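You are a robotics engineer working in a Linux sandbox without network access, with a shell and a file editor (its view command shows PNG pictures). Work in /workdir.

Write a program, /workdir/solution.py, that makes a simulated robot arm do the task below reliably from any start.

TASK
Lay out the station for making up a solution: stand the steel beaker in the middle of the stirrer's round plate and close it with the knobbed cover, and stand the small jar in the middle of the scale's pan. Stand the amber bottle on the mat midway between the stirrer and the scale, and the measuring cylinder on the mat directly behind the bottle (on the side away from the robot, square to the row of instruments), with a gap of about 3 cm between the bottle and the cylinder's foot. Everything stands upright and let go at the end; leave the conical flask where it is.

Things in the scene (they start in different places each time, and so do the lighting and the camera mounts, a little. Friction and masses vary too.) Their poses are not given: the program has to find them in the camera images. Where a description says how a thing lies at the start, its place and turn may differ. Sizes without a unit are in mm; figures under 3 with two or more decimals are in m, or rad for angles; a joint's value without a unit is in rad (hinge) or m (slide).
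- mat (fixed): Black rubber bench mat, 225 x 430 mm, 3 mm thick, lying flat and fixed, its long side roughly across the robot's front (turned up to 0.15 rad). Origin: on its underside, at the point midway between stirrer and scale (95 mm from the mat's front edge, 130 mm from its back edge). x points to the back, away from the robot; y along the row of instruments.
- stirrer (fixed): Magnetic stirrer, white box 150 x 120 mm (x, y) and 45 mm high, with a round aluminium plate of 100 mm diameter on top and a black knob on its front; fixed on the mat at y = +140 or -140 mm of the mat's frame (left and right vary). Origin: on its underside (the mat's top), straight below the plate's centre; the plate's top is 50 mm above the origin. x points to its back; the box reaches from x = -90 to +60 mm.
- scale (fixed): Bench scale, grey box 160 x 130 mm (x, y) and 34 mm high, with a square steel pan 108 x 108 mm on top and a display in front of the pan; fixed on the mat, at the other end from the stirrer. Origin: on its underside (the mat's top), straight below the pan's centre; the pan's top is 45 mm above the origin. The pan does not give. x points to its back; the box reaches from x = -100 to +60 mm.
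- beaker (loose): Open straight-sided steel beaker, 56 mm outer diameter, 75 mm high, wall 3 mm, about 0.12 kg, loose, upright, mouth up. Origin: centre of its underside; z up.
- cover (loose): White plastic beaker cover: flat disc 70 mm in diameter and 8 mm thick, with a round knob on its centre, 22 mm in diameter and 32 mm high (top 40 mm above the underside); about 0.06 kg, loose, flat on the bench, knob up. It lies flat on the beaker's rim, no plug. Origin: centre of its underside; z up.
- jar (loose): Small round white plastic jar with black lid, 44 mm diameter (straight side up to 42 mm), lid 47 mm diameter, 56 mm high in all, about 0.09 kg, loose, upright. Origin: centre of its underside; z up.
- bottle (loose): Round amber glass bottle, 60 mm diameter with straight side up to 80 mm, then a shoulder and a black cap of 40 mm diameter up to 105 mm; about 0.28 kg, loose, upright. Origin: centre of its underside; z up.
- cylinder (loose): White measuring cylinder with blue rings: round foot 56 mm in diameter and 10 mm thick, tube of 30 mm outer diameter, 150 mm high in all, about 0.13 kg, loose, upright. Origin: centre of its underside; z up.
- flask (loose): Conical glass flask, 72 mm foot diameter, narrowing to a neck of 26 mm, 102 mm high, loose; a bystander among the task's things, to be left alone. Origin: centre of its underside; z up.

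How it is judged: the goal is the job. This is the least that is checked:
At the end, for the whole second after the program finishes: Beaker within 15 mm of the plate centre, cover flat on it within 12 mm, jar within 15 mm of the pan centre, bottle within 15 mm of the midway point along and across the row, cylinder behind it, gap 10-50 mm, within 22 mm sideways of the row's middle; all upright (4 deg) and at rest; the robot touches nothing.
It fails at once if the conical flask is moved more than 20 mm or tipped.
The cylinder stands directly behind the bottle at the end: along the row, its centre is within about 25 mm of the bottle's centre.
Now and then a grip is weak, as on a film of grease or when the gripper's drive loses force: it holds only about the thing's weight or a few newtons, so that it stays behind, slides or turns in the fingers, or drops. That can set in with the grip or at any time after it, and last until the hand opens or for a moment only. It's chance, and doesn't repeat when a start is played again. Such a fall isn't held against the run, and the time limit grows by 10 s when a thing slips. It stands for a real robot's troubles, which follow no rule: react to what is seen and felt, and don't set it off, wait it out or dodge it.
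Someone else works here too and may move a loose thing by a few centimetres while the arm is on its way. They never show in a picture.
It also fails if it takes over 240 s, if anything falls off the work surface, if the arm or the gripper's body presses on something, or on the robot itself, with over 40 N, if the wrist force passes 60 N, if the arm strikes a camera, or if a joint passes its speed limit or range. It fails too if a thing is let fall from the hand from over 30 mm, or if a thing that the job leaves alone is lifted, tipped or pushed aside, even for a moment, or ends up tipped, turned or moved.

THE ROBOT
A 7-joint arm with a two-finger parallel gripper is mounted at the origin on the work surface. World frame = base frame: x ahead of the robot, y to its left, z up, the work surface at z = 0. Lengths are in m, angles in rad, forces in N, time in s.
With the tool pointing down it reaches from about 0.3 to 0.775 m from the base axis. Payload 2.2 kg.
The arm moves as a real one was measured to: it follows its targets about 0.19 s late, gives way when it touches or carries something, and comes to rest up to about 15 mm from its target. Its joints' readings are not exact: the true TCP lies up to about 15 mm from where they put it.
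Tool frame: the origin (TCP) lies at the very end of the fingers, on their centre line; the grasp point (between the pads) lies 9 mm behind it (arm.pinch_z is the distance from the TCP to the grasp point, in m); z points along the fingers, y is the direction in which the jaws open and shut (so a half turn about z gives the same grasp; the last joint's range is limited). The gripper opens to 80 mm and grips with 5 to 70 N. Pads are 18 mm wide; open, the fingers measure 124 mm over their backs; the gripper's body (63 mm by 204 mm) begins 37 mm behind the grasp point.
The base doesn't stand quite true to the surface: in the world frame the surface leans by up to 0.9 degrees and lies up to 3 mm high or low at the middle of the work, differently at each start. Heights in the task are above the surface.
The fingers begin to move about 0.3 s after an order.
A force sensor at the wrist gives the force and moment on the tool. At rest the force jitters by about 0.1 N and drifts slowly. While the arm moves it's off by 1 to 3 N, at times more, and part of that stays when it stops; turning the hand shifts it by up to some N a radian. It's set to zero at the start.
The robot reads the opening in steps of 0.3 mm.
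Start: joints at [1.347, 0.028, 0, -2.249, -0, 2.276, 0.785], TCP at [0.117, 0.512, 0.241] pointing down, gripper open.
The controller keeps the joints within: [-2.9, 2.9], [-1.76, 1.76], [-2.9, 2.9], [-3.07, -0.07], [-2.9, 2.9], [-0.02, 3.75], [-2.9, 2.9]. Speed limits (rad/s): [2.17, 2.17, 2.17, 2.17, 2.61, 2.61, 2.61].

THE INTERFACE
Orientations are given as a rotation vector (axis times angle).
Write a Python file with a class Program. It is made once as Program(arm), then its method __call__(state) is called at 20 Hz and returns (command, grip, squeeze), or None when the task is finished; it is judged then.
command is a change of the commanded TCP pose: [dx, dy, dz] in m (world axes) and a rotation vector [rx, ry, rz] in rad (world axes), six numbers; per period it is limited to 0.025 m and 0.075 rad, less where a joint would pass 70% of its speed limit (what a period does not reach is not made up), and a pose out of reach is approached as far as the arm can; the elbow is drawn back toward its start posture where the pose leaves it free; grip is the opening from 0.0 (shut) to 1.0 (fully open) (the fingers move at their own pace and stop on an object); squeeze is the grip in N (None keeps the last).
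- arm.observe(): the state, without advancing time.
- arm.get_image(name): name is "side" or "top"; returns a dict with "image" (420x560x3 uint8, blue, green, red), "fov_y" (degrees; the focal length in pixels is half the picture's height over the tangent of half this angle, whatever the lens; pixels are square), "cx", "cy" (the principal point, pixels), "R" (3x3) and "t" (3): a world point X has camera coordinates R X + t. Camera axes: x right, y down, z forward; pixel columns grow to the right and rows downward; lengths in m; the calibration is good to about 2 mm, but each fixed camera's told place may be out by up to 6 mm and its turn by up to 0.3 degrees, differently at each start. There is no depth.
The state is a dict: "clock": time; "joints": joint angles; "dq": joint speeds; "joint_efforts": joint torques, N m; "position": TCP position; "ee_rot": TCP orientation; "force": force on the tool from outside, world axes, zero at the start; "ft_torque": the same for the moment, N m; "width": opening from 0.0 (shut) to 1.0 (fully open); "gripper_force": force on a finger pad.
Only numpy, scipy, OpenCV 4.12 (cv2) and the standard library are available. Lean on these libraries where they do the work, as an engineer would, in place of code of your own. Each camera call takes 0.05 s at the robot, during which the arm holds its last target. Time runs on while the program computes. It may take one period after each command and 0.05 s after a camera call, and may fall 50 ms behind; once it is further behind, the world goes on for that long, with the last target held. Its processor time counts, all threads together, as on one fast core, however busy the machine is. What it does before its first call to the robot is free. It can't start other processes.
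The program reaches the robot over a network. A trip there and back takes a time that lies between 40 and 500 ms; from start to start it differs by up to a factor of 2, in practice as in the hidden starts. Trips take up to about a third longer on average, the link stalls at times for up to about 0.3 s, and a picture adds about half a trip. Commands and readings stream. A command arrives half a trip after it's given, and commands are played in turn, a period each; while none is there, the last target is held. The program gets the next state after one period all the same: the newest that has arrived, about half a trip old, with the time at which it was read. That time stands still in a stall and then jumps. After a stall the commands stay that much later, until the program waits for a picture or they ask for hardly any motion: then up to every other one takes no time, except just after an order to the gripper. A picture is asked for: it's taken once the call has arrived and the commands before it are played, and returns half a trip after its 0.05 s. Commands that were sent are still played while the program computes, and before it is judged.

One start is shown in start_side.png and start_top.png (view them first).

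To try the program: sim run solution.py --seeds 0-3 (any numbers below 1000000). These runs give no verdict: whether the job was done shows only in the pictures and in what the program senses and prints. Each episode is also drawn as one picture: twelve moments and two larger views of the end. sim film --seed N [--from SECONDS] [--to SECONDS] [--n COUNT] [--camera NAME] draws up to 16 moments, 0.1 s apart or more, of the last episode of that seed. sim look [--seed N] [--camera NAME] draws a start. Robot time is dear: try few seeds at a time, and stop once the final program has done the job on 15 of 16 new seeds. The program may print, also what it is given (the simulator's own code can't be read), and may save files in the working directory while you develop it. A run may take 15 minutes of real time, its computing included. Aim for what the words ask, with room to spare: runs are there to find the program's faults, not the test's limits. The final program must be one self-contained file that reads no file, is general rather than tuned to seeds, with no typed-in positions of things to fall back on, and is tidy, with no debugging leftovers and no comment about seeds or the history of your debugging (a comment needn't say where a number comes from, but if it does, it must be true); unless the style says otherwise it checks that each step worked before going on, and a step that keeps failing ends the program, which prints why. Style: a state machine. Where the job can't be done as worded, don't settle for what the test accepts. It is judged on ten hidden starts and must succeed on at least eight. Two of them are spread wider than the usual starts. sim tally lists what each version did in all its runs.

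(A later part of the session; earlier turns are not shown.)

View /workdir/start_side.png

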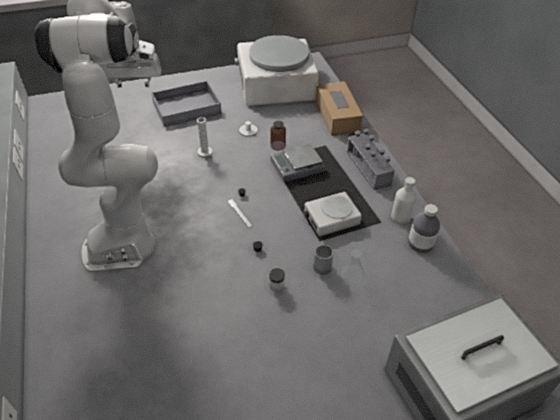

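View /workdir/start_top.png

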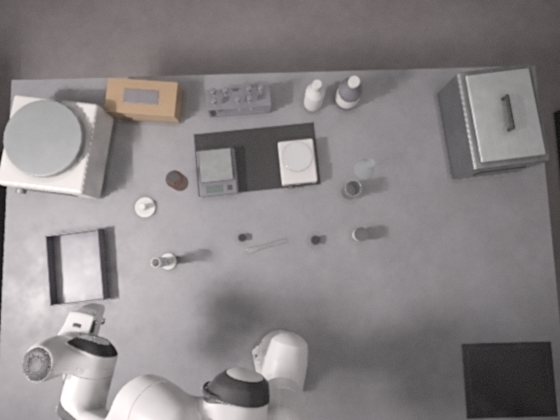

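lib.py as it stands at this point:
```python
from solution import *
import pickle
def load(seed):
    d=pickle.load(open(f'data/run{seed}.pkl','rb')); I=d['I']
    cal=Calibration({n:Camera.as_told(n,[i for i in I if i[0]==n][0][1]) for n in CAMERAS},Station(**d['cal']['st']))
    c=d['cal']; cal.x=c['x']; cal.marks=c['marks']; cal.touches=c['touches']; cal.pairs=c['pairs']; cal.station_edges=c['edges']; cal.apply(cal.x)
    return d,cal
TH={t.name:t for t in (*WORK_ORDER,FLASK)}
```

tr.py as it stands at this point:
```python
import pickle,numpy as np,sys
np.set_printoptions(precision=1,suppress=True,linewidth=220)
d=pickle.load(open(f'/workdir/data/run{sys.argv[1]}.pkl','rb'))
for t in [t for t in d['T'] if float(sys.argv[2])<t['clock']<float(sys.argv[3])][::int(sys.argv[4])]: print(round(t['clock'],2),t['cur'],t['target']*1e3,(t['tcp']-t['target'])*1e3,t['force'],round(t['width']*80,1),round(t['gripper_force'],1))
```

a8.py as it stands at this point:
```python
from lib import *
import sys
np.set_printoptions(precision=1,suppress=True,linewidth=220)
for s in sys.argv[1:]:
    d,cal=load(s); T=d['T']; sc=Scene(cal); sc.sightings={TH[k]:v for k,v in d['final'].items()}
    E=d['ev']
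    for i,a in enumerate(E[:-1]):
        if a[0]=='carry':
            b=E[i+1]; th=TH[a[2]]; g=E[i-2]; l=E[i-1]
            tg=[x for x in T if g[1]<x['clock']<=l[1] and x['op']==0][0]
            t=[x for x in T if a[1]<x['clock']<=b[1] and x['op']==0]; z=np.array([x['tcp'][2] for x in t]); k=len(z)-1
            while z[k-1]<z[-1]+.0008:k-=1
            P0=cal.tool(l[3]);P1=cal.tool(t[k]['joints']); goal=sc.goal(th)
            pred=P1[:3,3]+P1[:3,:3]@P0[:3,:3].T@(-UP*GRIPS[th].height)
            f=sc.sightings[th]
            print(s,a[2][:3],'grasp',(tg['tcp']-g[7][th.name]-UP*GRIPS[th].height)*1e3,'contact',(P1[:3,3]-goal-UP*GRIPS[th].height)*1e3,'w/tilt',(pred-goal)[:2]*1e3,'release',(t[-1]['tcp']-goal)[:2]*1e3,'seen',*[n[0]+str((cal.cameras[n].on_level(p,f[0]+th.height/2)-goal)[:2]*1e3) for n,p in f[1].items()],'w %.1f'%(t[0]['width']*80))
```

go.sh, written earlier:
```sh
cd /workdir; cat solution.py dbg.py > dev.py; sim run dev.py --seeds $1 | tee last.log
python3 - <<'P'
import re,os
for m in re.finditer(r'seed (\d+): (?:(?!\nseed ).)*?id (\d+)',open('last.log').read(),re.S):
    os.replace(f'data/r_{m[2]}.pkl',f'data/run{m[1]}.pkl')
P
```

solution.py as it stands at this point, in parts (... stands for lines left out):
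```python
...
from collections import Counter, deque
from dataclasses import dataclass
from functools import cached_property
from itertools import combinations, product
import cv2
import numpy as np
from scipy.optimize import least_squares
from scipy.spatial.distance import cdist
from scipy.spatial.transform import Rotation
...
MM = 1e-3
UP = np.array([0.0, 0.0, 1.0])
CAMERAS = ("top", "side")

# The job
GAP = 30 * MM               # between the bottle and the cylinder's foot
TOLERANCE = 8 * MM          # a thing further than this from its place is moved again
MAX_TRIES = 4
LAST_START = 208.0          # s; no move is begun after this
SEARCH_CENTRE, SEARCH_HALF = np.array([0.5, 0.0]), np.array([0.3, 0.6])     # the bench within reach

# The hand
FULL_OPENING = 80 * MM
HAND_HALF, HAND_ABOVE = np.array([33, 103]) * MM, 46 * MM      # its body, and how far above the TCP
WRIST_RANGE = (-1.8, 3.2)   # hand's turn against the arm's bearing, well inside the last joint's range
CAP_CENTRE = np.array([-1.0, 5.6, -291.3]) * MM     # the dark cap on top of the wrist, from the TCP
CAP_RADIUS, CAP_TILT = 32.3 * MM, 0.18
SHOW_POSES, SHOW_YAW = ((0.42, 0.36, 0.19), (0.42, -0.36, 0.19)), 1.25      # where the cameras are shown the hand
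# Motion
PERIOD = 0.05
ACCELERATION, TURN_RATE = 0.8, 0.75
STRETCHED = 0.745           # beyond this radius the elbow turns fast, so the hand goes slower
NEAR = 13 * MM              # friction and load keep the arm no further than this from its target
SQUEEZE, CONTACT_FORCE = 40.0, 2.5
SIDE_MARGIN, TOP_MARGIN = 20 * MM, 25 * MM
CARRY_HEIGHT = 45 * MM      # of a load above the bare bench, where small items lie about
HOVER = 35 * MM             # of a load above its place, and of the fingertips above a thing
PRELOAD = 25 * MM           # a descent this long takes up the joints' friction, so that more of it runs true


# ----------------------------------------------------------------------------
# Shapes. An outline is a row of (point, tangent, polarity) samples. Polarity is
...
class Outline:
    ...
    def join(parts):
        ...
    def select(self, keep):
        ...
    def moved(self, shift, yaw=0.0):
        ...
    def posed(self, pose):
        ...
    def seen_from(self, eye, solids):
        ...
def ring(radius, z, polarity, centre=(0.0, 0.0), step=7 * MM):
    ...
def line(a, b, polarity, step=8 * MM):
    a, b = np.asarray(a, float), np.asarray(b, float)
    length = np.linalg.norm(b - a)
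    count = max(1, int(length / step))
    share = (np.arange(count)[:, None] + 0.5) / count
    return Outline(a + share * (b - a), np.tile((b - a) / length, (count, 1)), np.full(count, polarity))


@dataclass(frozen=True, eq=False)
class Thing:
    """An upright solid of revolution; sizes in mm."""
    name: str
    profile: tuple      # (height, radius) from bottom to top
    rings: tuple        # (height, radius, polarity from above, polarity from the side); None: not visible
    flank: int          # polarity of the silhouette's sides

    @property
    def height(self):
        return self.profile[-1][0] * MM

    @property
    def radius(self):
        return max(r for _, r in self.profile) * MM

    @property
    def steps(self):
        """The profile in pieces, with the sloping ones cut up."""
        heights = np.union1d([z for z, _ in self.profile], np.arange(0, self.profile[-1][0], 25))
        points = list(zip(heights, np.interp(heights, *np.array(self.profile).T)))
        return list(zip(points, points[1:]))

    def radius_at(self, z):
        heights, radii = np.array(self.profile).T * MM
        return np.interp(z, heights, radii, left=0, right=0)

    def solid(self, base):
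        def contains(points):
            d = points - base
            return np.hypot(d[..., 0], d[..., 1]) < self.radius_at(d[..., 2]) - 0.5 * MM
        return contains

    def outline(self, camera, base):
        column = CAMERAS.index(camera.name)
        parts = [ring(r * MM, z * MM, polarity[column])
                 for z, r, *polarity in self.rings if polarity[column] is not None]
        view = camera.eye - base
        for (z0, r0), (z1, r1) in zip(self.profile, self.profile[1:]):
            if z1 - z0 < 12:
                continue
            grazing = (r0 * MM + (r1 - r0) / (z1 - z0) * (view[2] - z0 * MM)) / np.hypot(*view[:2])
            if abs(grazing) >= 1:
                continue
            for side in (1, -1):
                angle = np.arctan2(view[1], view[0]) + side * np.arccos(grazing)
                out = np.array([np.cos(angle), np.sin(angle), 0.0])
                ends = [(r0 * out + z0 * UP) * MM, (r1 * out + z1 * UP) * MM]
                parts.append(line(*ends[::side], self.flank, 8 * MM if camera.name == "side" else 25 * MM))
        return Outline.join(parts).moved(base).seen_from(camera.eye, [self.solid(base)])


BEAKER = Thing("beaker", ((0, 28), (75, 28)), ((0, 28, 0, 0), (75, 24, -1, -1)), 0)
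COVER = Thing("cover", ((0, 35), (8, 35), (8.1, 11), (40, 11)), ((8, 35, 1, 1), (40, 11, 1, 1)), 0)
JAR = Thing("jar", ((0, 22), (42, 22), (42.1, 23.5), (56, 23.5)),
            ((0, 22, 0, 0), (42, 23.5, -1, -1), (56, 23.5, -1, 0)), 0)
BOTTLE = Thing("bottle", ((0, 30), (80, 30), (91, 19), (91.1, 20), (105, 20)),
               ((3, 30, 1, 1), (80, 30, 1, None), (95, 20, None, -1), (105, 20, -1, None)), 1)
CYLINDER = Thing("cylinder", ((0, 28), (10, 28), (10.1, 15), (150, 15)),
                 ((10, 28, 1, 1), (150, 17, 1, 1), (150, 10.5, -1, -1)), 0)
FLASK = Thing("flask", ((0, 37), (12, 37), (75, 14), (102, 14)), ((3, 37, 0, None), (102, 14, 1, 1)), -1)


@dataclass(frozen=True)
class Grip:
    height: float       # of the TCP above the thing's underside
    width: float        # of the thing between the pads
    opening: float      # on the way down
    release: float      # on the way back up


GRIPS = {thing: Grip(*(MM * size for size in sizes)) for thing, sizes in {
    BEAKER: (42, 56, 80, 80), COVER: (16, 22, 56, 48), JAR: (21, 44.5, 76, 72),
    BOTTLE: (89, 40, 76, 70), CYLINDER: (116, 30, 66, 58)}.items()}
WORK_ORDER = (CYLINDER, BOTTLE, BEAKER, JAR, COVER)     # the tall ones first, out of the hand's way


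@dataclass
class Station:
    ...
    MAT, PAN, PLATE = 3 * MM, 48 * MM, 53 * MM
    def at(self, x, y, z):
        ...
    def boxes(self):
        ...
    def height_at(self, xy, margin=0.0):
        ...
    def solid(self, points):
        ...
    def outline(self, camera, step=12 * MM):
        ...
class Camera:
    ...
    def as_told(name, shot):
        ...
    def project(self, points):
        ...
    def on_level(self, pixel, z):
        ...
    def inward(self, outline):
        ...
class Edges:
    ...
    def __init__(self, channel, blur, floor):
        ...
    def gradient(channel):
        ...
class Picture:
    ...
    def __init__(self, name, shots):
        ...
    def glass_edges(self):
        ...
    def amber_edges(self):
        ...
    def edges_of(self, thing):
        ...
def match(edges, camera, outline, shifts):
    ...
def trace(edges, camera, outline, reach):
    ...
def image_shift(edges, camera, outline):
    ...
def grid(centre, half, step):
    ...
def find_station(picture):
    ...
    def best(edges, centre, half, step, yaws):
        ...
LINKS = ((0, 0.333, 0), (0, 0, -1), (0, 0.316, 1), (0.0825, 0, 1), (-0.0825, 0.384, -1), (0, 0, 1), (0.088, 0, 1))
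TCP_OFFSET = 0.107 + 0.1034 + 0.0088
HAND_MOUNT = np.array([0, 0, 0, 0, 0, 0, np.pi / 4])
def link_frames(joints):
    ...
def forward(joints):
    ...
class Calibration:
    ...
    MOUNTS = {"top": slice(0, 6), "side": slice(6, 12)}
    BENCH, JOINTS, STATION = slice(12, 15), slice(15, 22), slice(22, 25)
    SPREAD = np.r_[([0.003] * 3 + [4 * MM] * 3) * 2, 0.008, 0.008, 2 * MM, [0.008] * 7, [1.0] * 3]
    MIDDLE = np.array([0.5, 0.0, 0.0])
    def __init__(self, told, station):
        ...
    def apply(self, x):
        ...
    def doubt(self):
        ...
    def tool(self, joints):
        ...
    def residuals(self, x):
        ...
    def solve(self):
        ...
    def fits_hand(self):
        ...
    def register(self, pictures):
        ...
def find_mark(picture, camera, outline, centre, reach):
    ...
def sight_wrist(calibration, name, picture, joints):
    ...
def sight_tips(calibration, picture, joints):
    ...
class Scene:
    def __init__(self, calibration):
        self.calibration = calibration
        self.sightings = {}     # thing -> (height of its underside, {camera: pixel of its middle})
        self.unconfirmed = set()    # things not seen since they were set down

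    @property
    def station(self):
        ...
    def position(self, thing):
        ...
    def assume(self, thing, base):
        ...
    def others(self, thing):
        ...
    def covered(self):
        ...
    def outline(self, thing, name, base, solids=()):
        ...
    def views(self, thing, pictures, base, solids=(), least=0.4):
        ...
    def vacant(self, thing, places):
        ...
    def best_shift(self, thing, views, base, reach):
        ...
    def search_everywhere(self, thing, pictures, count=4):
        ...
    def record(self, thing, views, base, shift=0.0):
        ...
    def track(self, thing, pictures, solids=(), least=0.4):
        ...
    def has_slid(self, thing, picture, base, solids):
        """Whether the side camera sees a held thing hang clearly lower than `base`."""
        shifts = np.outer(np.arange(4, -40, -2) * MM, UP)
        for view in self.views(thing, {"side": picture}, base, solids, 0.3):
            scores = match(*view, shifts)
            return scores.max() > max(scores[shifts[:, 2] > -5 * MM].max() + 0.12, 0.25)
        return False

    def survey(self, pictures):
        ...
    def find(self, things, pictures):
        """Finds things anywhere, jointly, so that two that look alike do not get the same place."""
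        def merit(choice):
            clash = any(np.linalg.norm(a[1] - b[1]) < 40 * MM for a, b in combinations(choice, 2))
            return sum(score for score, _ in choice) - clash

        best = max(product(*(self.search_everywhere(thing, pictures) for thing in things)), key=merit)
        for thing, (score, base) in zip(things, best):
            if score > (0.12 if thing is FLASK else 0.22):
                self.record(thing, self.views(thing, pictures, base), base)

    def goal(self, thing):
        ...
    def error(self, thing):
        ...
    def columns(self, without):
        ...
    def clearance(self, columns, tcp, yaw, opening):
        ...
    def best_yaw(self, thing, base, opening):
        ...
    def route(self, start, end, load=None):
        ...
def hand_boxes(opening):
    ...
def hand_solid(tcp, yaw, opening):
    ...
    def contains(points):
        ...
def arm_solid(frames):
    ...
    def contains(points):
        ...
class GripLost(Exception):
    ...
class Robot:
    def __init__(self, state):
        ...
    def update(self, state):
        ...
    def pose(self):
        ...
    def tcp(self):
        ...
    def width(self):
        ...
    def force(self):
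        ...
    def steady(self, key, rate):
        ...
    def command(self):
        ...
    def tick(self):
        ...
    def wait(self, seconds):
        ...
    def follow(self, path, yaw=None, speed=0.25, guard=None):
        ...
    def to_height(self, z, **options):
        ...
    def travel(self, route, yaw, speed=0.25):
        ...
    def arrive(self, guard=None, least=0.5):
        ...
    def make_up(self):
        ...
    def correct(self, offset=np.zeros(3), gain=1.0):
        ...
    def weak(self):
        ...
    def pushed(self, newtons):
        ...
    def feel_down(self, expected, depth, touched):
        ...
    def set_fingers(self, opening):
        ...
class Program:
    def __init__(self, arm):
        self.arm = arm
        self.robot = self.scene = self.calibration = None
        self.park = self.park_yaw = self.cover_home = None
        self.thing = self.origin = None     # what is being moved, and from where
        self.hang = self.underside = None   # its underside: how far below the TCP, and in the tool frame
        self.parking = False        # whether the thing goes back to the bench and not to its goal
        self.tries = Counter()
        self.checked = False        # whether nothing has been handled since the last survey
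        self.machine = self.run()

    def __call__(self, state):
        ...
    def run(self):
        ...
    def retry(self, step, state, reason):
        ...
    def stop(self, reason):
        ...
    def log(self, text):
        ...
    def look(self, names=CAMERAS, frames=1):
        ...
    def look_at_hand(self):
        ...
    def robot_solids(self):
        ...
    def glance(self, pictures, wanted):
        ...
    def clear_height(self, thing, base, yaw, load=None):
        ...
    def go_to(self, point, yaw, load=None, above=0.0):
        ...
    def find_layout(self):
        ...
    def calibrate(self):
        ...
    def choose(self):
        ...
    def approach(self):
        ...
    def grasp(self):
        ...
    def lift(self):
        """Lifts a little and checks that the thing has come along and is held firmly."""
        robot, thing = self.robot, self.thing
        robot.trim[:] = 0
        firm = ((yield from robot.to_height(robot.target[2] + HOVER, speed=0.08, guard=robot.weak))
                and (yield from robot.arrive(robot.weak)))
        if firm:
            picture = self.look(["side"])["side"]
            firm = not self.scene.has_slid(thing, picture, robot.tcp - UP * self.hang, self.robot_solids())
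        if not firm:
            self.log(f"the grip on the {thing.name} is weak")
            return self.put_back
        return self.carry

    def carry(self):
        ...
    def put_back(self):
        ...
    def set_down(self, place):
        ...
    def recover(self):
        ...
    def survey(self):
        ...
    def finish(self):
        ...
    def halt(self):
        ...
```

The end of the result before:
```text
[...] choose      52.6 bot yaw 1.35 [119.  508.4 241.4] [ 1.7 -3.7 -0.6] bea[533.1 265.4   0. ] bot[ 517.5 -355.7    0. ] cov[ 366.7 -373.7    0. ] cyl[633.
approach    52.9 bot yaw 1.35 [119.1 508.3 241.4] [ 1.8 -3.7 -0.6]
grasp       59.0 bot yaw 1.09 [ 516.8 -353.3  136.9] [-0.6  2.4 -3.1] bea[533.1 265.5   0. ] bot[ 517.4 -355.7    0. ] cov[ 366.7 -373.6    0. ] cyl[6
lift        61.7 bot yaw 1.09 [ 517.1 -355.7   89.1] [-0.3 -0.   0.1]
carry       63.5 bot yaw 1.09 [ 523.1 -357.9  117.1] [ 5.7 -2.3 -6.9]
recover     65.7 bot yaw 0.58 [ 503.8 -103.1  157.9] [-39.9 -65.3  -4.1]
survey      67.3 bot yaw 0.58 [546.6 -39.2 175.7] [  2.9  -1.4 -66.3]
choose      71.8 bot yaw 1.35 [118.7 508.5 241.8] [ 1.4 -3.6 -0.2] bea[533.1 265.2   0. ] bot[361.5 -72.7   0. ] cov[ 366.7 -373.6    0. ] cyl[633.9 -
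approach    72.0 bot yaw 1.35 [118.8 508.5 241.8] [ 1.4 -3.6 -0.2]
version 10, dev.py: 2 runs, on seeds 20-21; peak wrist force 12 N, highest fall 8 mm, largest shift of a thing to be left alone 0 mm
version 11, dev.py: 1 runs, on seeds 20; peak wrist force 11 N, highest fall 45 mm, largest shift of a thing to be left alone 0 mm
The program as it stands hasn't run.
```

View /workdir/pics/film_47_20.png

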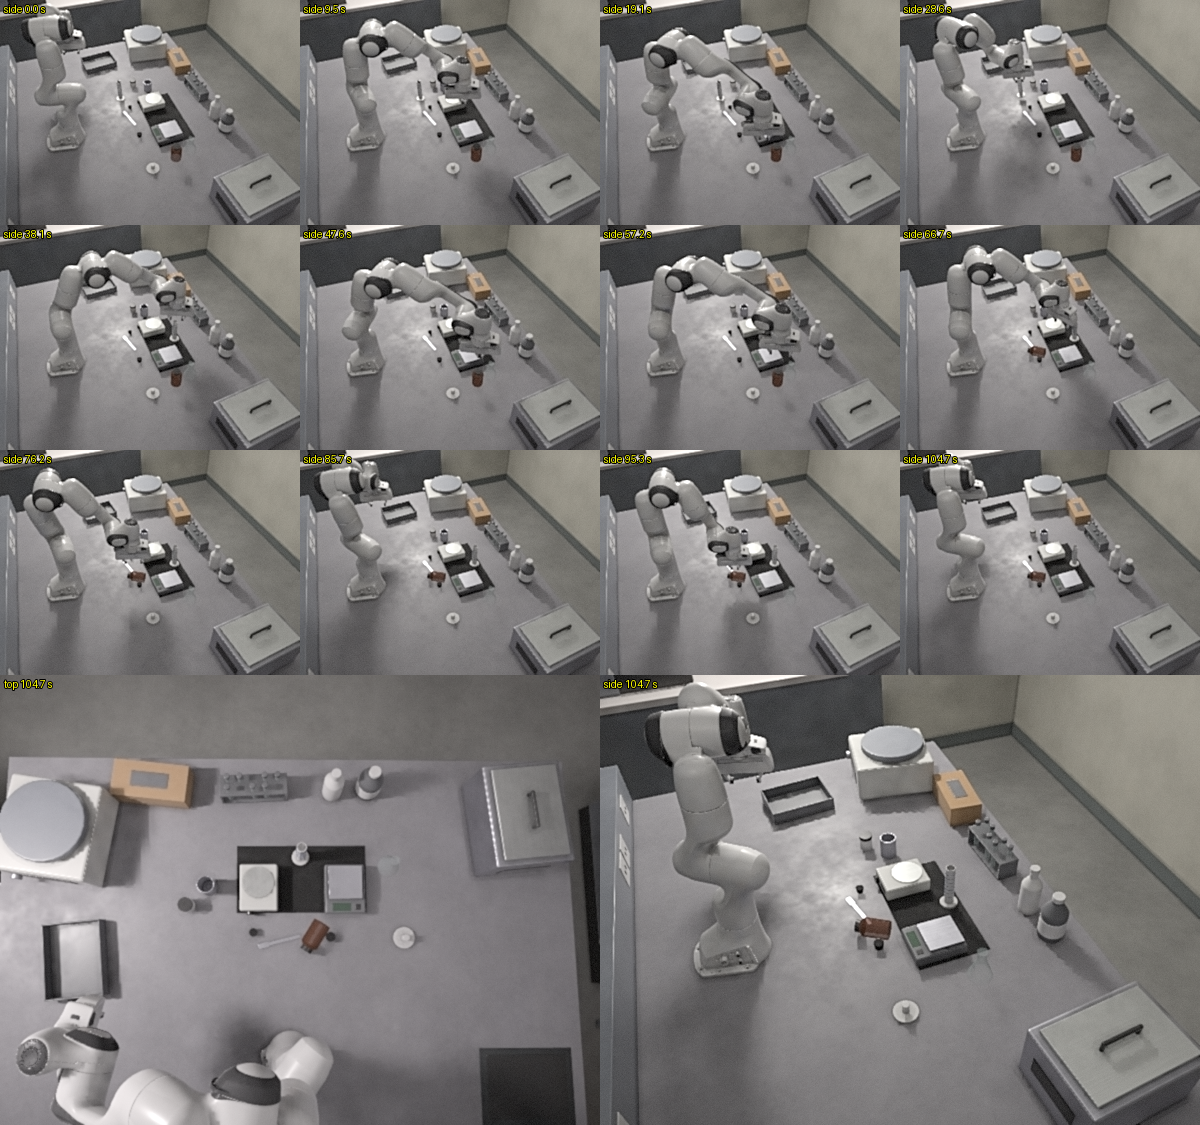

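```bash
cd /workdir; python3 - <<'E'
s=open('solution.py').read()
def rep(a,b):
    global s
    assert s.count(a)==1,(a,s.count(a)); s=s.replace(a,b)
rep('''            if score > (0.12 if thing is FLASK else 0.22):
''','''            if score > max(0.12 if thing is FLASK else 0.22, 0.65 * self.first_score.get(thing, 0)):
                self.first_score.setdefault(thing, score)
''')
rep('''        self.unconfirmed = set()    # things not seen since they were set down
''','''        self.unconfirmed = set()    # things not seen since they were set down
        self.first_score = {}       # how well each matched at the start; a fallen thing matches far worse
''')
rep("        self.sightings = {}     # thing","        self.sightings = {}         # thing")
rep("CARRY_HEIGHT = 45","CARRY_HEIGHT = 50")
open('solution.py','w').write(s)
E
cat > t8.py <<'E'
from lib import *
for seed in (20,10,11,12,13,14,15,16,17,18,19,21):
    d,cal=load(seed); sc=Scene(cal)
    sc.survey({n:Picture(n,[i[1] for i in d['I'] if i[0]==n][:3]) for n in CAMERAS})
    P={n:Picture(n,[[i[1] for i in d['I'] if i[0]==n][-1]]) for n in CAMERAS}; o=[]
    for th in WORK_ORDER:
        sc.sightings={TH[k]:v for k,v in d['final'].items() if k!=th.name}
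        if th is BEAKER: continue
        s,b=max(sc.search_everywhere(th,P),key=lambda f:f[0]); sc.sightings[th]=d['final'][th.name]
        o.append('%s %.2f/%.2f=%.2f (%.0f mm)'%(th.name,s,sc.first_score[th],s/sc.first_score[th],np.linalg.norm(b-sc.position(th))*1e3))
    print(seed,*o,'flask %.2f'%sc.first_score[FLASK])
E
OMP_NUM_THREADS=1 python3 t8.py
cat >> dbg.py <<'E'

_Q=Program
Robot.fake=False
Robot.width=property(lambda s: 0. if s.fake else s.state['width']*FULL_OPENING)
class Program(_Q):
    "recovery test: fakes a lost grip by opening the fingers"
    done=set()
    def __call__(s,st):
        r=super().__call__(st)
        if r and s.cur=='carry' and s.thing is COVER and s.thing not in s.done and s.robot.held_width:
            g=s.scene.goal(s.thing); d=np.hypot(*(s.robot.target-g)[:2])
            if d<.02 and s.robot.tcp[2]-g[2]-s.hang<.026:
                s.done.add(s.thing); s.robot.opening=.07; s.n=12
        if getattr(s,'n',0):
            s.n-=1; s.robot.fake=s.n==0
        if s.cur=='survey': s.robot.fake=False
        return r
E
bash go.sh 22; cp dbg0.py dbg.py
```

```text
20 cylinder 0.47/0.47=1.00 (0 mm) bottle 0.27/0.47=0.58 (3 mm) jar 0.47/0.48=0.98 (0 mm) cover 0.63/0.63=1.00 (0 mm) flask 0.31
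10 cylinder 0.47/0.46=1.02 (1 mm) bottle 0.47/0.44=1.06 (3 mm) jar 0.48/0.50=0.95 (1 mm) cover 0.47/0.56=0.84 (1 mm) flask 0.35
11 cylinder 0.47/0.37=1.29 (1 mm) bottle 0.49/0.45=1.07 (2 mm) jar 0.51/0.50=1.01 (0 mm) cover 0.35/0.65=0.53 (1 mm) flask 0.31
12 cylinder 0.51/0.36=1.44 (0 mm) bottle 0.55/0.51=1.10 (3 mm) jar 0.49/0.49=1.00 (0 mm) cover 0.43/0.65=0.66 (1 mm) flask 0.37
13 cylinder 0.46/0.42=1.11 (1 mm) bottle 0.50/0.45=1.12 (3 mm) jar 0.44/0.46=0.96 (1 mm) cover 0.51/0.64=0.80 (0 mm) flask 0.40
14 cylinder 0.45/0.47=0.95 (0 mm) bottle 0.54/0.49=1.10 (2 mm) jar 0.47/0.54=0.86 (1 mm) cover 0.48/0.59=0.81 (0 mm) flask 0.43
15 cylinder 0.44/0.46=0.96 (0 mm) bottle 0.49/0.37=1.33 (1 mm) jar 0.47/0.45=1.04 (1 mm) cover 0.41/0.64=0.64 (1 mm) flask 0.38
16 cylinder 0.46/0.51=0.91 (1 mm) bottle 0.56/0.56=1.00 (2 mm) jar 0.58/0.46=1.27 (1 mm) cover 0.46/0.57=0.80 (0 mm) flask 0.44
17 cylinder 0.46/0.40=1.16 (1 mm) bottle 0.57/0.53=1.08 (3 mm) jar 0.41/0.44=0.93 (1 mm) cover 0.49/0.63=0.78 (2 mm) flask 0.29
18 cylinder 0.50/0.51=0.98 (0 mm) bottle 0.58/0.48=1.22 (3 mm) jar 0.49/0.49=1.01 (1 mm) cover 0.39/0.60=0.65 (2 mm) flask 0.38
19 cylinder 0.48/0.48=0.99 (0 mm) bottle 0.58/0.47=1.23 (3 mm) jar 0.50/0.54=0.94 (1 mm) cover 0.51/0.65=0.78 (1 mm) flask 0.35
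21 cylinder 0.47/0.46=1.02 (1 mm) bottle 0.56/0.48=1.16 (3 mm) jar 0.51/0.49=1.03 (1 mm) cover 0.49/0.57=0.86 (1 mm) flask 0.45
seed 22: ran (129.11 s, 1.65 s of it while the program computed)
  peaks (forces smoothed over 0.04 s; joint_speed as a share of its limit): {'wrist_N': 11.17, 'joint_speed': 0.46}
  printed:
      26.8 s  the grip on the cylinder is weak
      50.6 s  set down the cylinder
      70.3 s  set down the bottle
      81.2 s  the grip on the beaker is weak
      94.7 s  the grip on the beaker is weak
     108.4 s  the grip on the beaker is weak
     122.0 s  the grip on the beaker is weak
     127.0 s  stopped: the beaker is not in place after 4 tries
    id 6346
    cylinder [-3.5  1.6 -0. ]; bottle [0.4 1.5 0. ]; beaker [-110.7 -422.   -53. ]; jar [-187.5  492.8  -48. ]; cover [130.1 -24.7 -75. ]; 
seed 22 drawn, picture: /workdir/pics/film_48_22.png
1 run
```

```bash
cd /workdir; python3 tr.py 22 77.5 85 5; python3 - <<'E'
from lib import *
np.set_printoptions(precision=2,suppress=True,linewidth=220)
ims=[]
d,cal=load(22)
for i in [i for i in d['I'] if i[0]=='side' and i[3]=='lift']:
    u=cal.cameras['side'].project(cal.tool(i[2]['joints'])[:3,3]-UP*.04)
    ims.append(cv2.resize(cv2.getRectSubPix(i[1]['image'],(50,80),tuple(u)),None,fx=5,fy=5,interpolation=cv2.INTER_CUBIC))
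cv2.imwrite('pics/a.png',np.hstack(ims))
E
```

View /workdir/pics/a.png

```text
77.52 grasp [ 522.8 -254.2   42. ] [-1.8  1.   3.1] [-0.2  0.   0.5] 80.0 0.0
77.79 grasp [ 522.8 -254.2   42. ] [ 0.5 -0.1  3.9] [-0.1  0.1  0.4] 80.0 0.0
78.03 grasp [ 522.8 -254.2   42. ] [ 0.6 -0.1  3.6] [-0.2  0.1  0.2] 80.0 0.0
78.28 grasp [ 522.8 -254.2   42. ] [ 0.6 -0.1  3.6] [-0.2 -0.   0.3] 80.0 0.0
78.49 grasp [ 522.8 -254.2   42. ] [ 0.6 -0.1  3.6] [-0.  -0.   0.6] 80.0 0.0
78.78 grasp [ 522.8 -254.2   42. ] [ 0.7 -0.   3.6] [0.  0.2 0.5] 76.7 0.0
79.03 grasp [ 522.8 -254.2   42. ] [ 0.8 -0.   3.6] [-0.1  0.1  0.7] 55.6 40.0
79.29 lift [ 522.8 -254.2   45.1] [ 0.8 -0.1  0.6] [-0.4  0.2  0.9] 55.6 40.0
79.53 lift [ 522.8 -254.2   66.5] [  0.8  -0.1 -20.9] [-0.2  0.   0.9] 55.6 40.0
79.77 lift [ 522.8 -254.2   77. ] [  0.8  -0.  -31.4] [-0.3 -0.3  1. ] 55.6 40.0
80.02 lift [ 522.8 -254.2   77. ] [  1.9   0.1 -29.5] [-0.2 -0.1 -1.9] 55.6 40.0
80.28 lift [ 522.8 -254.2   77. ] [  7.1  -1.9 -11.7] [ 0.1  0.1 -0.9] 55.6 40.0
80.53 lift [ 522.8 -254.2   77. ] [ 7.7 -2.2 -5.2] [-0.  -0.2 -1.1] 55.6 40.0
81.32 put_back [ 523.3 -254.2   67.8] [ 5.9 -1.4  2.9] [-0.1 -0.  -1.1] 55.6 40.0
81.57 put_back [ 523.6 -254.2   61.9] [ 5.6 -1.4  8.9] [-0.1 -0.2 -1.3] 55.6 40.0
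81.83 put_back [ 523.6 -254.2   61.9] [ 3.9 -0.6  7.4] [-0.  -0.3 -1.1] 55.6 40.0
82.07 put_back [ 523.6 -254.2   61.9] [0.8 1.1 1.2] [-0.5  0.1 -1.4] 55.6 40.0
82.33 put_back [ 523.6 -254.2   60.6] [0.2 1.4 1.1] [-0.2  0.1 -1.2] 55.6 40.0
82.53 put_back [ 523.6 -254.2   54.4] [0.2 1.3 7.3] [-0.  -0.  -1.3] 55.6 40.0
82.82 put_back [ 523.6 -254.2   48.1] [ 0.   1.1 13.5] [-0.2  0.1 -1.1] 55.6 40.0
83.04 put_back [ 523.6 -254.2   43.2] [-1.8  0.5 15.5] [-0.6 -0.1 -1.2] 55.6 40.0
83.33 put_back [ 523.6 -254.2   40.2] [-3.5  1.3 11.3] [-0.2 -0.2 -1. ] 55.6 40.0
83.56 put_back [ 523.6 -254.2   37.2] [-4.2  1.7  8.6] [-1.7  1.5  5.7] 55.6 40.0
83.82 put_back [ 523.6 -254.2   34.2] [-3.7  1.6 11.5] [-0.3  0.4  1.5] 55.6 40.0
84.02 put_back [ 523.6 -254.2   40.7] [-3.4  1.4  4.9] [-0.9  0.6  2.7] 55.6 40.0
84.32 put_back [ 523.6 -254.2   40.7] [-2.9  1.2  4.8] [-1.1  0.7  4.4] 55.6 40.0
84.56 put_back [ 523.6 -254.2   40.7] [-2.8  1.2  4.9] [-0.2  0.1  0.8] 56.8 0.4
84.79 put_back [ 523.6 -254.2   40.7] [-3.3  1.3  3.8] [-0.   0.2  0.1] 77.2 0.0
```

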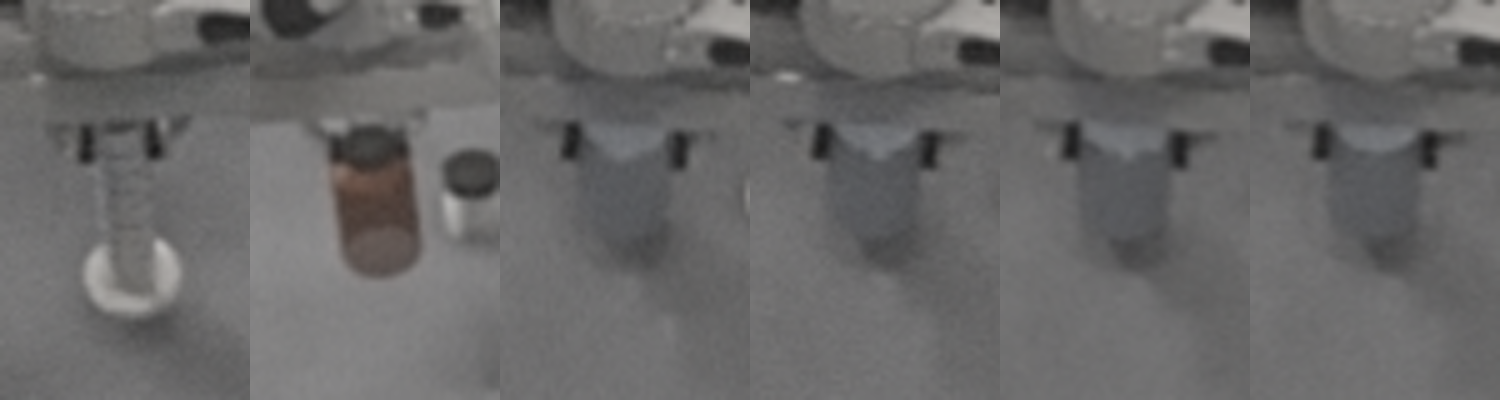

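```bash
cd /workdir; python3 - <<'E'
s=open('solution.py').read()
def rep(a,b):
    global s
    assert s.count(a)==1,(a,s.count(a)); s=s.replace(a,b)
rep(".max() + 0.12, 0.25)",".max() + 0.12, 0.29)")
rep('''        if firm:
            picture = self.look(["side"])["side"]
            firm = not self.scene.has_slid(thing, picture, robot.tcp - UP * self.hang, self.robot_solids())
''','''        if firm and thing not in self.seen_sliding:     # once only: a shadow can look like a slide
            picture = self.look(["side"])["side"]
            if self.scene.has_slid(thing, picture, robot.tcp - UP * self.hang, self.robot_solids()):
                self.seen_sliding.add(thing)
                firm = False
''')
rep("        self.tries = Counter()\n","        self.tries = Counter()\n        self.seen_sliding = set()\n")
rep('''            if score > max(0.12 if thing is FLASK else 0.22, 0.65 * self.first_score.get(thing, 0)):
''','''            toppled = thing is not COVER and score < 0.65 * self.first_score.get(thing, 0)
            if score > (0.12 if thing is FLASK else 0.22) and not toppled:
''')
rep("MAX_TRIES = 4","MAX_TRIES = 5")
open('solution.py','w').write(s)
E
cat >> dbg.py <<'E'

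_Q=Program
Robot.fake=False
Robot.width=property(lambda s: 0. if s.fake else s.state['width']*FULL_OPENING)
class Program(_Q):
    done=set()
    def __call__(s,st):
        r=super().__call__(st)
        if r and s.cur=='carry' and s.thing is COVER and s.thing not in s.done and s.robot.held_width:
            g=s.scene.goal(s.thing); d=np.hypot(*(s.robot.target-g)[:2])
            if d<.02 and s.robot.tcp[2]-g[2]-s.hang<.026:
                s.done.add(s.thing); s.robot.opening=.07; s.n=12
        if getattr(s,'n',0):
            s.n-=1; s.robot.fake=s.n==0
        if s.cur=='survey': s.robot.fake=False
        return r
E
bash go.sh 22; cp dbg0.py dbg.py; bash go.sh 23-28 >/dev/null; cat > short.sh <<'E'
grep -v -e 'printed' -e drawn -e ' id ' -e 'set down' ${1:-last.log} | sed 's/(forces smoothed.*limit)//'
E
bash short.sh
```

```text
seed 22: ran (161.56 s, 3.02 s of it while the program computed)
  peaks (forces smoothed over 0.04 s; joint_speed as a share of its limit): {'wrist_N': 11.18, 'joint_speed': 0.46}
  printed:
      39.8 s  set down the cylinder
      60.1 s  set down the bottle
      81.0 s  set down the beaker
     101.2 s  set down the jar
     109.1 s  the grip on the cover is weak
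     131.3 s  the cover slipped in the fingers
     154.7 s  set down the cover
     159.9 s  done; off by cylinder 3.8 mm, bottle 1.8 mm, beaker 2.0 mm, jar 5.1 mm, cover 1.1 mm
    id 6346
    cylinder [-3.2  2.   0. ]; bottle [-0.4  1.8 -0. ]; beaker [-1.9 -0.4  0. ]; jar [-3.1  4.  -0. ]; cover [-0.7  0.8  0. ]; 
seed 22 drawn, picture: /workdir/pics/film_49_22.png
1 run
seed 23: ran (117.49 s, 2.7 s of it while the program computed)
  peaks : {'wrist_N': 11.64, 'joint_speed': 0.43}; upsets: ['beaker was moved 27 mm at 15.6 s']
     116.0 s  done; off by cylinder 3.0 mm, bottle 4.8 mm, beaker 1.9 mm, jar 4.7 mm, cover 1.9 mm
    cylinder [-2.6  1.5 -0. ]; bottle [4.8 0.5 0. ]; beaker [ 1.7 -0.8  0. ]; jar [ 4.7 -0.1 -0. ]; cover [-1.5 -1.   0. ]; 
seed 24: ran (113.45 s, 2.37 s of it while the program computed)
  peaks : {'wrist_N': 8.69, 'joint_speed': 0.43}; upsets: ['beaker was moved 35 mm at 14.9 s']
     112.0 s  done; off by cylinder 4.1 mm, bottle 3.6 mm, beaker 2.9 mm, jar 5.8 mm, cover 1.4 mm
    cylinder [-4.1  0.2 -0. ]; bottle [ 3.4  1.  -0. ]; beaker [2.5 1.5 0. ]; jar [ 5.8 -0.1  0. ]; cover [0.8 1.2 0. ]; 
seed 25: ran (143.72 s, 2.98 s of it while the program computed)
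  peaks : {'wrist_N': 8.13, 'joint_speed': 0.41}
      92.6 s  the grip on the jar is weak
     142.1 s  done; off by cylinder 6.7 mm, bottle 2.8 mm, beaker 3.5 mm, jar 5.1 mm, cover 0.8 mm
    cylinder [-5.9  3.1  0. ]; bottle [1.  2.6 0. ]; beaker [2.7 2.3 0. ]; jar [-5.1  0.2  0. ]; cover [0.2 0.8 0. ]; 
seed 26: ran (119.61 s, 3.02 s of it while the program computed)
  peaks : {'wrist_N': 11.37, 'joint_speed': 0.45}
     118.1 s  done; off by cylinder 4.9 mm, bottle 2.5 mm, beaker 4.7 mm, jar 2.6 mm, cover 1.5 mm
    cylinder [-3.7  3.2 -0. ]; bottle [-2.2  1.1  0. ]; beaker [3.  3.7 0. ]; jar [2.5 0.9 0. ]; cover [0.9 1.2 0. ]; 
seed 27: ran (145.04 s, 3.11 s of it while the program computed)
  peaks : {'wrist_N': 9.29, 'joint_speed': 0.47}; upsets: ['beaker was moved 32 mm at 16.9 s']
      84.1 s  the grip on the jar is weak
      96.2 s  the grip on the jar is weak
     143.4 s  done; off by cylinder 2.3 mm, bottle 4.2 mm, beaker 2.6 mm, jar 6.9 mm, cover 2.9 mm
    cylinder [-1.3  1.9  0. ]; bottle [3.4 2.5 0. ]; beaker [ 1.  -2.4 -0. ]; jar [ 6.9 -0.3  0. ]; cover [2.1 2.1 0. ]; 
seed 28: ran (110.93 s, 2.18 s of it while the program computed)
  peaks : {'wrist_N': 7.27, 'joint_speed': 0.44}
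     109.5 s  done; off by cylinder 4.4 mm, bottle 1.4 mm, beaker 2.5 mm, jar 4.6 mm, cover 1.6 mm
    cylinder [-3.3  2.9  0. ]; bottle [ 1.2  0.8 -0. ]; beaker [-2.1 -1.3 -0. ]; jar [ 0.7  4.5 -0. ]; cover [1.1 1.2 0. ]; 
6 run
```

```bash
cd /workdir; python3 a8.py 23 24 25 27 28 | grep jar; python3 tr.py 27 82.8 84.3 4;python3 tr.py 27 94.5 96.4 4; cp solution.py keep.py; sed -i 's/JAR: (21, 44.5,/JAR: (32, 46,/' solution.py; bash go.sh 24-25 >/dev/null; bash short.sh; python3 a8.py 24 25 | grep jar; cp keep.py solution.py
```

```text
23 jar grasp [-1.2 -1.1  2.9] contact [0.6 0.  5.4] w/tilt [0.4 0.4] release [1.5 0.1] seen t[ 5.1 -0.7] s[4.1 0.9] w 44.5
24 jar grasp [-0.1  0.1  2.9] contact [0.3 0.5 5.3] w/tilt [0.3 0.5] release [1.3 0.8] seen t[ 5.8 -0.5] s[5.7 0.6] w 43.5
25 jar grasp [-0.1  0.6  3.3] contact [1.  0.4 4.5] w/tilt [0.8 0.6] release [1.8 0.7] seen t[-5.2 -0.4] s[-5.   1.5] w 43.0
27 jar grasp [ 0.8 -0.4  3.5] contact [1.  0.6 5.3] w/tilt [0.7 0.8] release [1.7 1. ] seen t[ 7.2 -0.2] s[ 6.4 -0.6] w 43.5
28 jar grasp [-0.6  1.   3. ] contact [0.4 1.  4. ] w/tilt [0.3 0.6] release [1.2 1.2] seen t[0.9 4.3] s[0.5 4.9] w 43.0
82.86 grasp [413.8 376.6  21. ] [-0.3  0.3  3.1] [-0.  -0.1 -0.2] 75.9 0.0
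83.06 grasp [413.8 376.6  21. ] [-0.1  0.4  3.2] [0.1 0.4 0.3] 67.6 0.0
83.26 grasp [413.8 376.6  21. ] [-0.2  0.5  3.1] [0.3 0.2 0.2] 48.0 0.0
83.44 grasp [413.8 376.6  21. ] [-0.3  0.5  2.9] [0.  0.2 0.4] 42.7 96.3
83.66 lift [413.8 376.6  27.4] [-0.3  0.6 -3.5] [-0.2  0.2  0.6] 42.7 96.3
83.84 lift [413.8 376.6  45.5] [ -0.3   0.6 -21.6] [-0.2  0.1  0.5] 42.7 96.3
84.06 lift [413.8 376.6  56. ] [  0.3  -0.  -32.1] [ 0.1  0.5 -0.6] 43.0 42.3
84.26 put_back [413.7 376.8  50.5] [  3.2  -0.8 -23.5] [-0.1 -0.4 -2.3] 43.5 7.5
94.53 grasp [408.2 375.3  21. ] [-0.2  0.1  4. ] [ 0.1  0.5 -0.1] 75.9 0.0
94.72 grasp [408.2 375.3  21. ] [0.3 0.4 3.7] [-0.4  0.4 -0.3] 75.9 0.0
94.9 grasp [408.2 375.3  21. ] [0.3 0.4 3.5] [-0.1  0.1 -0.1] 75.9 0.0
95.13 grasp [408.2 375.3  21. ] [0.3 0.4 3.5] [-0.2  0.  -0.2] 75.9 0.0
95.33 grasp [408.2 375.3  21. ] [0.3 0.4 3.5] [-0.4  0.  -0.2] 75.9 0.0
95.48 grasp [408.2 375.3  21. ] [0.3 0.4 3.5] [-0.3  0.2 -0.2] 75.9 0.0
95.73 grasp [408.2 375.3  21. ] [0.3 0.4 3.5] [-0.3  0.3 -0.2] 57.1 0.0
95.92 grasp [408.2 375.3  21. ] [0.3 0.4 3.3] [-0.8 -0.8  2.5] 43.7 81.8
96.12 lift [408.2 375.3  21.8] [0.2 0.2 2.1] [-0.2 -0.  -0.9] 43.5 6.3
96.29 put_back [408.3 375.4  29.2] [-0.2 -0.1 -5.8] [-0.4 -0.1 -0.2] 43.5 5.5
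seed 24: ran (113.68 s, 2.43 s of it while the program computed)
  peaks : {'wrist_N': 8.4, 'joint_speed': 0.43}; upsets: ['beaker was moved 35 mm at 15.2 s']
     112.2 s  done; off by cylinder 4.2 mm, bottle 4.0 mm, beaker 3.2 mm, jar 3.3 mm, cover 2.0 mm
    cylinder [-4.2  0.2 -0. ]; bottle [3.8 1.1 0. ]; beaker [ 2.9  1.4 -0. ]; jar [3.1 1.2 0. ]; cover [1.1 1.7 0. ]; 
seed 25: ran (141.27 s, 2.23 s of it while the program computed)
  peaks : {'wrist_N': 7.93, 'joint_speed': 0.4}
      28.5 s  the grip on the cylinder is weak
     139.7 s  done; off by cylinder 5.3 mm, bottle 2.3 mm, beaker 3.9 mm, jar 1.5 mm, cover 0.8 mm
    cylinder [-4.3  3.1  0. ]; bottle [-0.5  2.2  0. ]; beaker [3.6 1.6 0. ]; jar [ 1.   1.1 -0. ]; cover [0.5 0.6 0. ]; 
2 run
24 jar grasp [0.6 0.1 3.4] contact [0.  0.6 5.7] w/tilt [0.  0.5] release [1.  0.9] seen t[3.3 0.8] s[2.7 1.8] w 46.0
25 jar grasp [-0.9 -0.5  2.4] contact [1.7 0.9 3.5] w/tilt [1.4 1.2] release [1.7 1.1] seen t[0.7 0.7] s[1.6 1.8] w 45.8
```

```bash
cd /workdir; sed -i 's/JAR: (21, 44.5,/JAR: (31, 46.5,/' solution.py; awk 'length>120' solution.py; grep -n -i -e seed -e debug -e pickle -e 'open(' solution.py; sim run solution.py --seeds 100-107 > f1.log; bash short.sh f1.log
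```

```bash
cd /workdir; sim run solution.py --seeds 108-115 > f2.log; bash short.sh f2.log; sim tally | tail -3; grep -h drawn f1.log f2.log | head -3
```

```text
seed 100: ran (151.77 s, 3.09 s of it while the program computed)
  peaks : {'wrist_N': 10.75, 'joint_speed': 0.44}
      87.7 s  the grip on the jar is weak
     120.9 s  the grip on the cover is weak
     150.1 s  done; off by cylinder 5.2 mm, bottle 3.8 mm, beaker 5.0 mm, jar 3.5 mm, cover 2.3 mm
seed 101: ran (132.39 s, 3.13 s of it while the program computed)
  peaks : {'wrist_N': 6.52, 'joint_speed': 0.37}
     100.8 s  the grip on the cover is weak
     108.3 s  the cover or a neighbour has been moved
     130.9 s  done; off by cylinder 4.4 mm, bottle 0.7 mm, beaker 3.1 mm, jar 3.6 mm, cover 3.1 mm
seed 102: ran (116.32 s, 2.79 s of it while the program computed)
  peaks : {'wrist_N': 9.68, 'joint_speed': 0.47}; upsets: ['beaker was moved 26 mm at 16.4 s']
     114.8 s  done; off by cylinder 2.3 mm, bottle 3.6 mm, beaker 2.5 mm, jar 4.6 mm, cover 1.5 mm
seed 103: ran (137.43 s, 2.42 s of it while the program computed)
  peaks : {'wrist_N': 11.61, 'joint_speed': 0.48}; upsets: ['beaker was moved 18 mm at 10.9 s']
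      86.6 s  the grip on the jar is weak
     135.8 s  done; off by cylinder 4.1 mm, bottle 4.0 mm, beaker 3.8 mm, jar 3.8 mm, cover 1.7 mm
seed 104: ran (117.63 s, 3.06 s of it while the program computed)
  peaks : {'wrist_N': 10.56, 'joint_speed': 0.33}
     116.1 s  done; off by cylinder 5.8 mm, bottle 4.6 mm, beaker 2.9 mm, jar 1.9 mm, cover 3.5 mm
seed 105: ran (117.35 s, 2.6 s of it while the program computed)
  peaks : {'wrist_N': 7.93, 'joint_speed': 0.42}; upsets: ['beaker was moved 29 mm at 15.9 s']
     115.8 s  done; off by cylinder 6.5 mm, bottle 1.9 mm, beaker 2.3 mm, jar 2.5 mm, cover 3.9 mm
seed 106: ran (114.79 s, 2.42 s of it while the program computed)
  peaks : {'wrist_N': 11.13, 'joint_speed': 0.48}
     113.3 s  done; off by cylinder 1.4 mm, bottle 0.8 mm, beaker 2.3 mm, jar 0.7 mm, cover 4.3 mm
seed 107: ran (135.82 s, 3.14 s of it while the program computed)
  peaks : {'wrist_N': 7.44, 'joint_speed': 0.43}
     101.1 s  the grip on the cover is weak
     109.4 s  the cover or a neighbour has been moved
     134.3 s  done; off by cylinder 5.0 mm, bottle 4.4 mm, beaker 2.1 mm, jar 3.2 mm, cover 2.4 mm
8 run
```

```text
seed 108: ran (139.09 s, 3.52 s of it while the program computed)
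  peaks : {'wrist_N': 8.98, 'joint_speed': 0.5}; upsets: ['beaker was moved 27 mm at 15.1 s']
      76.3 s  the grip on the jar is weak
     106.5 s  the grip on the cover is weak
     114.4 s  the cover or a neighbour has been moved
     137.6 s  done; off by cylinder 4.3 mm, bottle 1.6 mm, beaker 3.2 mm, jar 2.1 mm, cover 2.9 mm
seed 109: ran (112.09 s, 2.91 s of it while the program computed)
  peaks : {'wrist_N': 10.91, 'joint_speed': 0.43}
     110.6 s  done; off by cylinder 2.4 mm, bottle 1.8 mm, beaker 6.0 mm, jar 2.0 mm, cover 1.8 mm
seed 110: ran (133.01 s, 3.18 s of it while the program computed)
  peaks : {'wrist_N': 9.85, 'joint_speed': 0.53}
      44.8 s  the bottle slipped in the fingers
     131.4 s  done; off by cylinder 3.1 mm, bottle 3.7 mm, beaker 1.6 mm, jar 4.3 mm, cover 2.0 mm
seed 111: ran (125.64 s, 2.61 s of it while the program computed)
  peaks : {'wrist_N': 8.84, 'joint_speed': 0.47}
     124.1 s  done; off by cylinder 3.5 mm, bottle 3.4 mm, beaker 5.9 mm, jar 4.4 mm, cover 4.6 mm
seed 112: ran (109.25 s, 2.82 s of it while the program computed)
  peaks : {'wrist_N': 11.0, 'joint_speed': 0.43}
     107.8 s  done; off by cylinder 2.5 mm, bottle 3.4 mm, beaker 5.7 mm, jar 0.6 mm, cover 4.3 mm
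seed 113: ran (120.5 s, 2.69 s of it while the program computed)
  peaks : {'wrist_N': 10.52, 'joint_speed': 0.42}
     119.0 s  done; off by cylinder 4.7 mm, bottle 0.9 mm, beaker 2.4 mm, jar 4.5 mm, cover 1.8 mm
seed 114: ran (114.64 s, 2.79 s of it while the program computed)
  peaks : {'wrist_N': 10.44, 'joint_speed': 0.45}
     112.9 s  done; off by cylinder 4.0 mm, bottle 3.7 mm, beaker 3.9 mm, jar 2.5 mm, cover 2.9 mm
seed 115: ran (120.65 s, 2.73 s of it while the program computed)
  peaks : {'wrist_N': 7.94, 'joint_speed': 0.42}
     119.1 s  done; off by cylinder 6.4 mm, bottle 5.0 mm, beaker 4.2 mm, jar 3.5 mm, cover 1.8 mm
8 run
version 14, dev.py: 6 runs, on seeds 23-28; peak wrist force 12 N, highest fall 0 mm, largest shift of a thing to be left alone 0 mm
version 15, dev.py: 2 runs, on seeds 24-25; peak wrist force 8 N, highest fall 0 mm, largest shift of a thing to be left alone 0 mm
version 16, solution.py as it stands: 16 runs, on seeds 100-115; peak wrist force 12 N, highest fall 0 mm, largest shift of a thing to be left alone 0 mm
seed 100 drawn, picture: /workdir/pics/film_65_100.png
seed 101 drawn, picture: /workdir/pics/film_65_101.png
seed 102 drawn, picture: /workdir/pics/film_65_102.png
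```

```bash
cd /workdir; python3 - <<'E'
import cv2,re,numpy as np
fs=re.findall(r'picture: (\S+)',open('f1.log').read()+open('f2.log').read()); T=[]
for f in fs:
    im=cv2.imread(f); t=np.hstack([cv2.resize(im[790:940,195:405],None,fx=1.3,fy=1.3,interpolation=cv2.INTER_CUBIC)[:195,:270],cv2.resize(im[815:965,865:1005],None,fx=1.3,fy=1.3,interpolation=cv2.INTER_CUBIC)[:195,:180]])
    cv2.putText(t,f[-7:-4],(3,14),0,.5,(0,255,255),1); T.append(t)
cv2.imwrite('pics/a.png',np.vstack([np.hstack(T[i:i+4]) for i in range(0,16,4)]))
E
sim film --seed 101 --from 98.5 --to 107 --n 12 --camera side
```

View /workdir/pics/a.png

```text
picture: /workdir/pics/part_1_101.png
```

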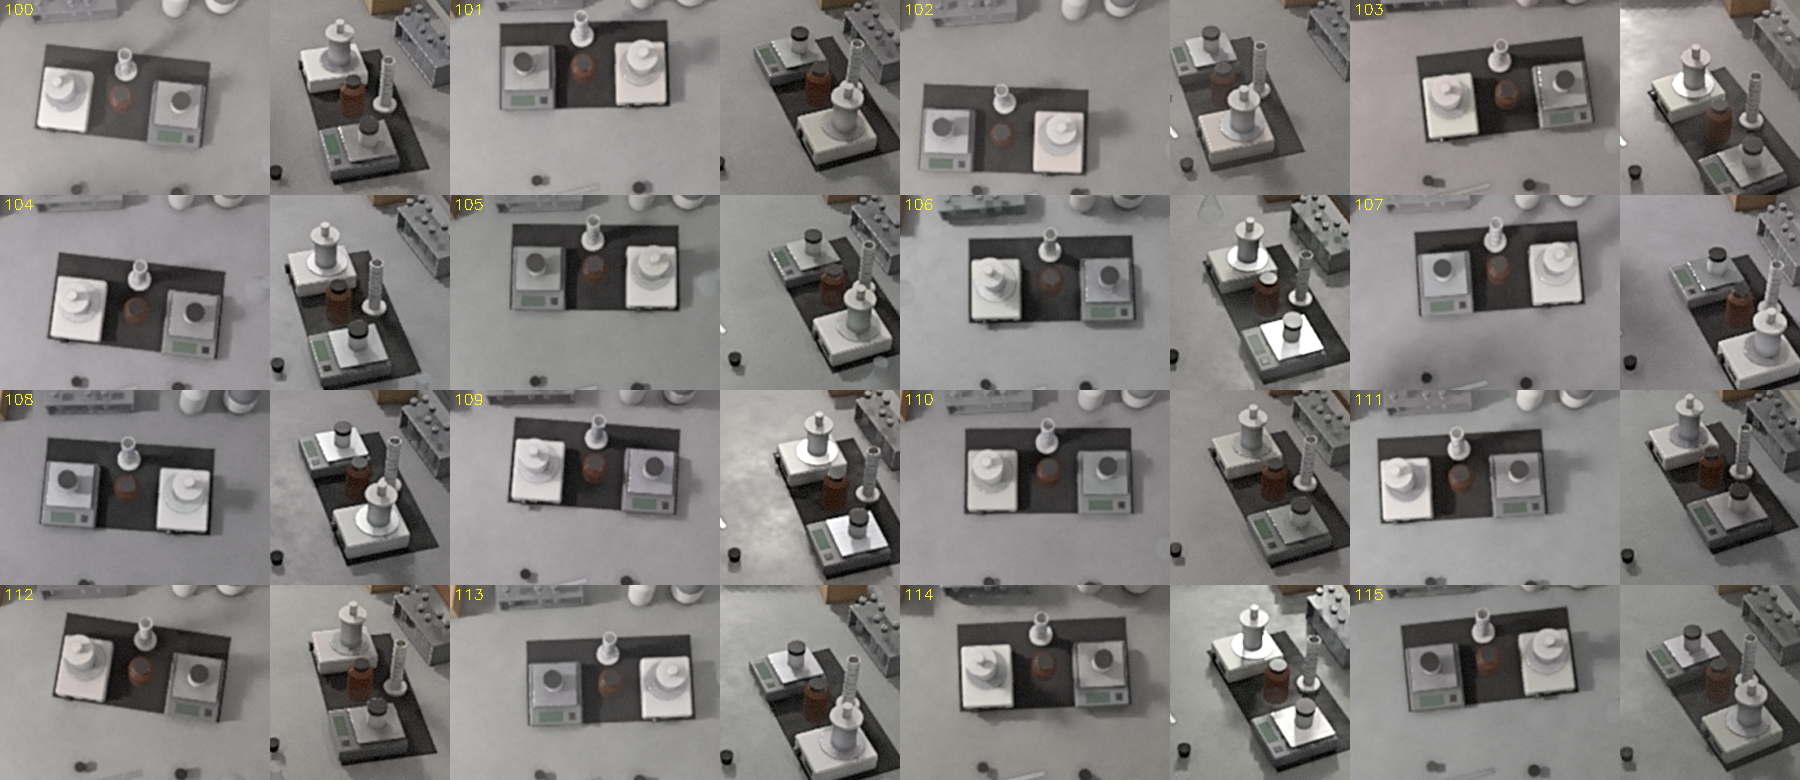

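View /workdir/pics/part_1_101.png

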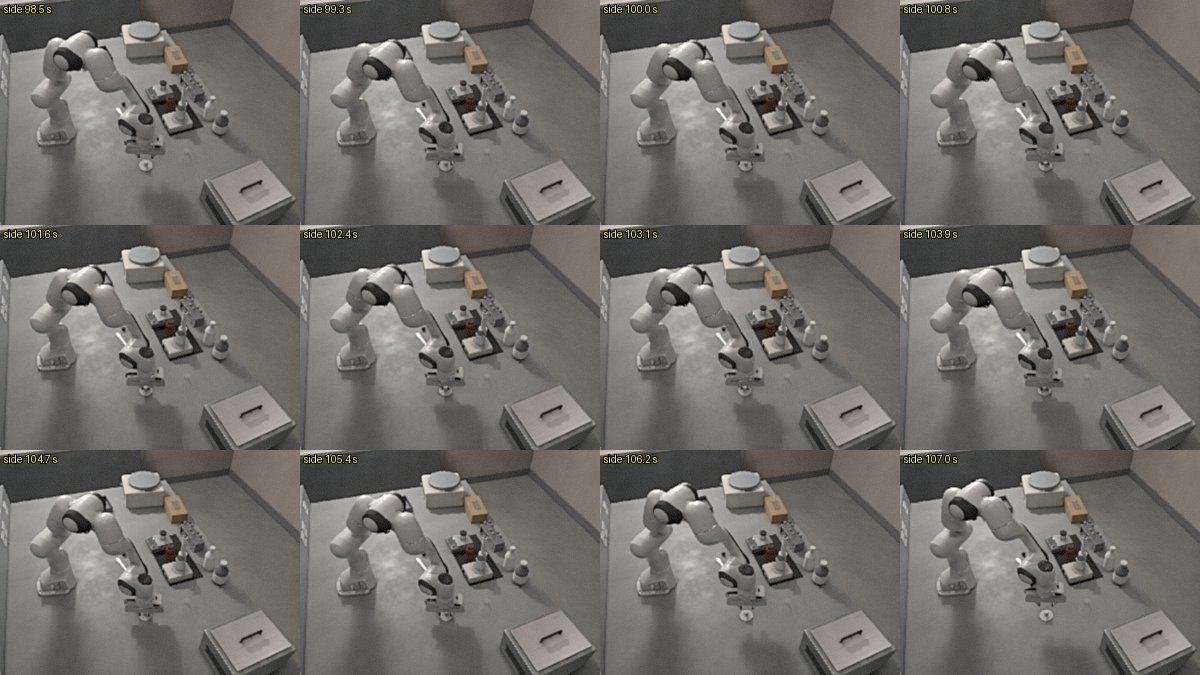

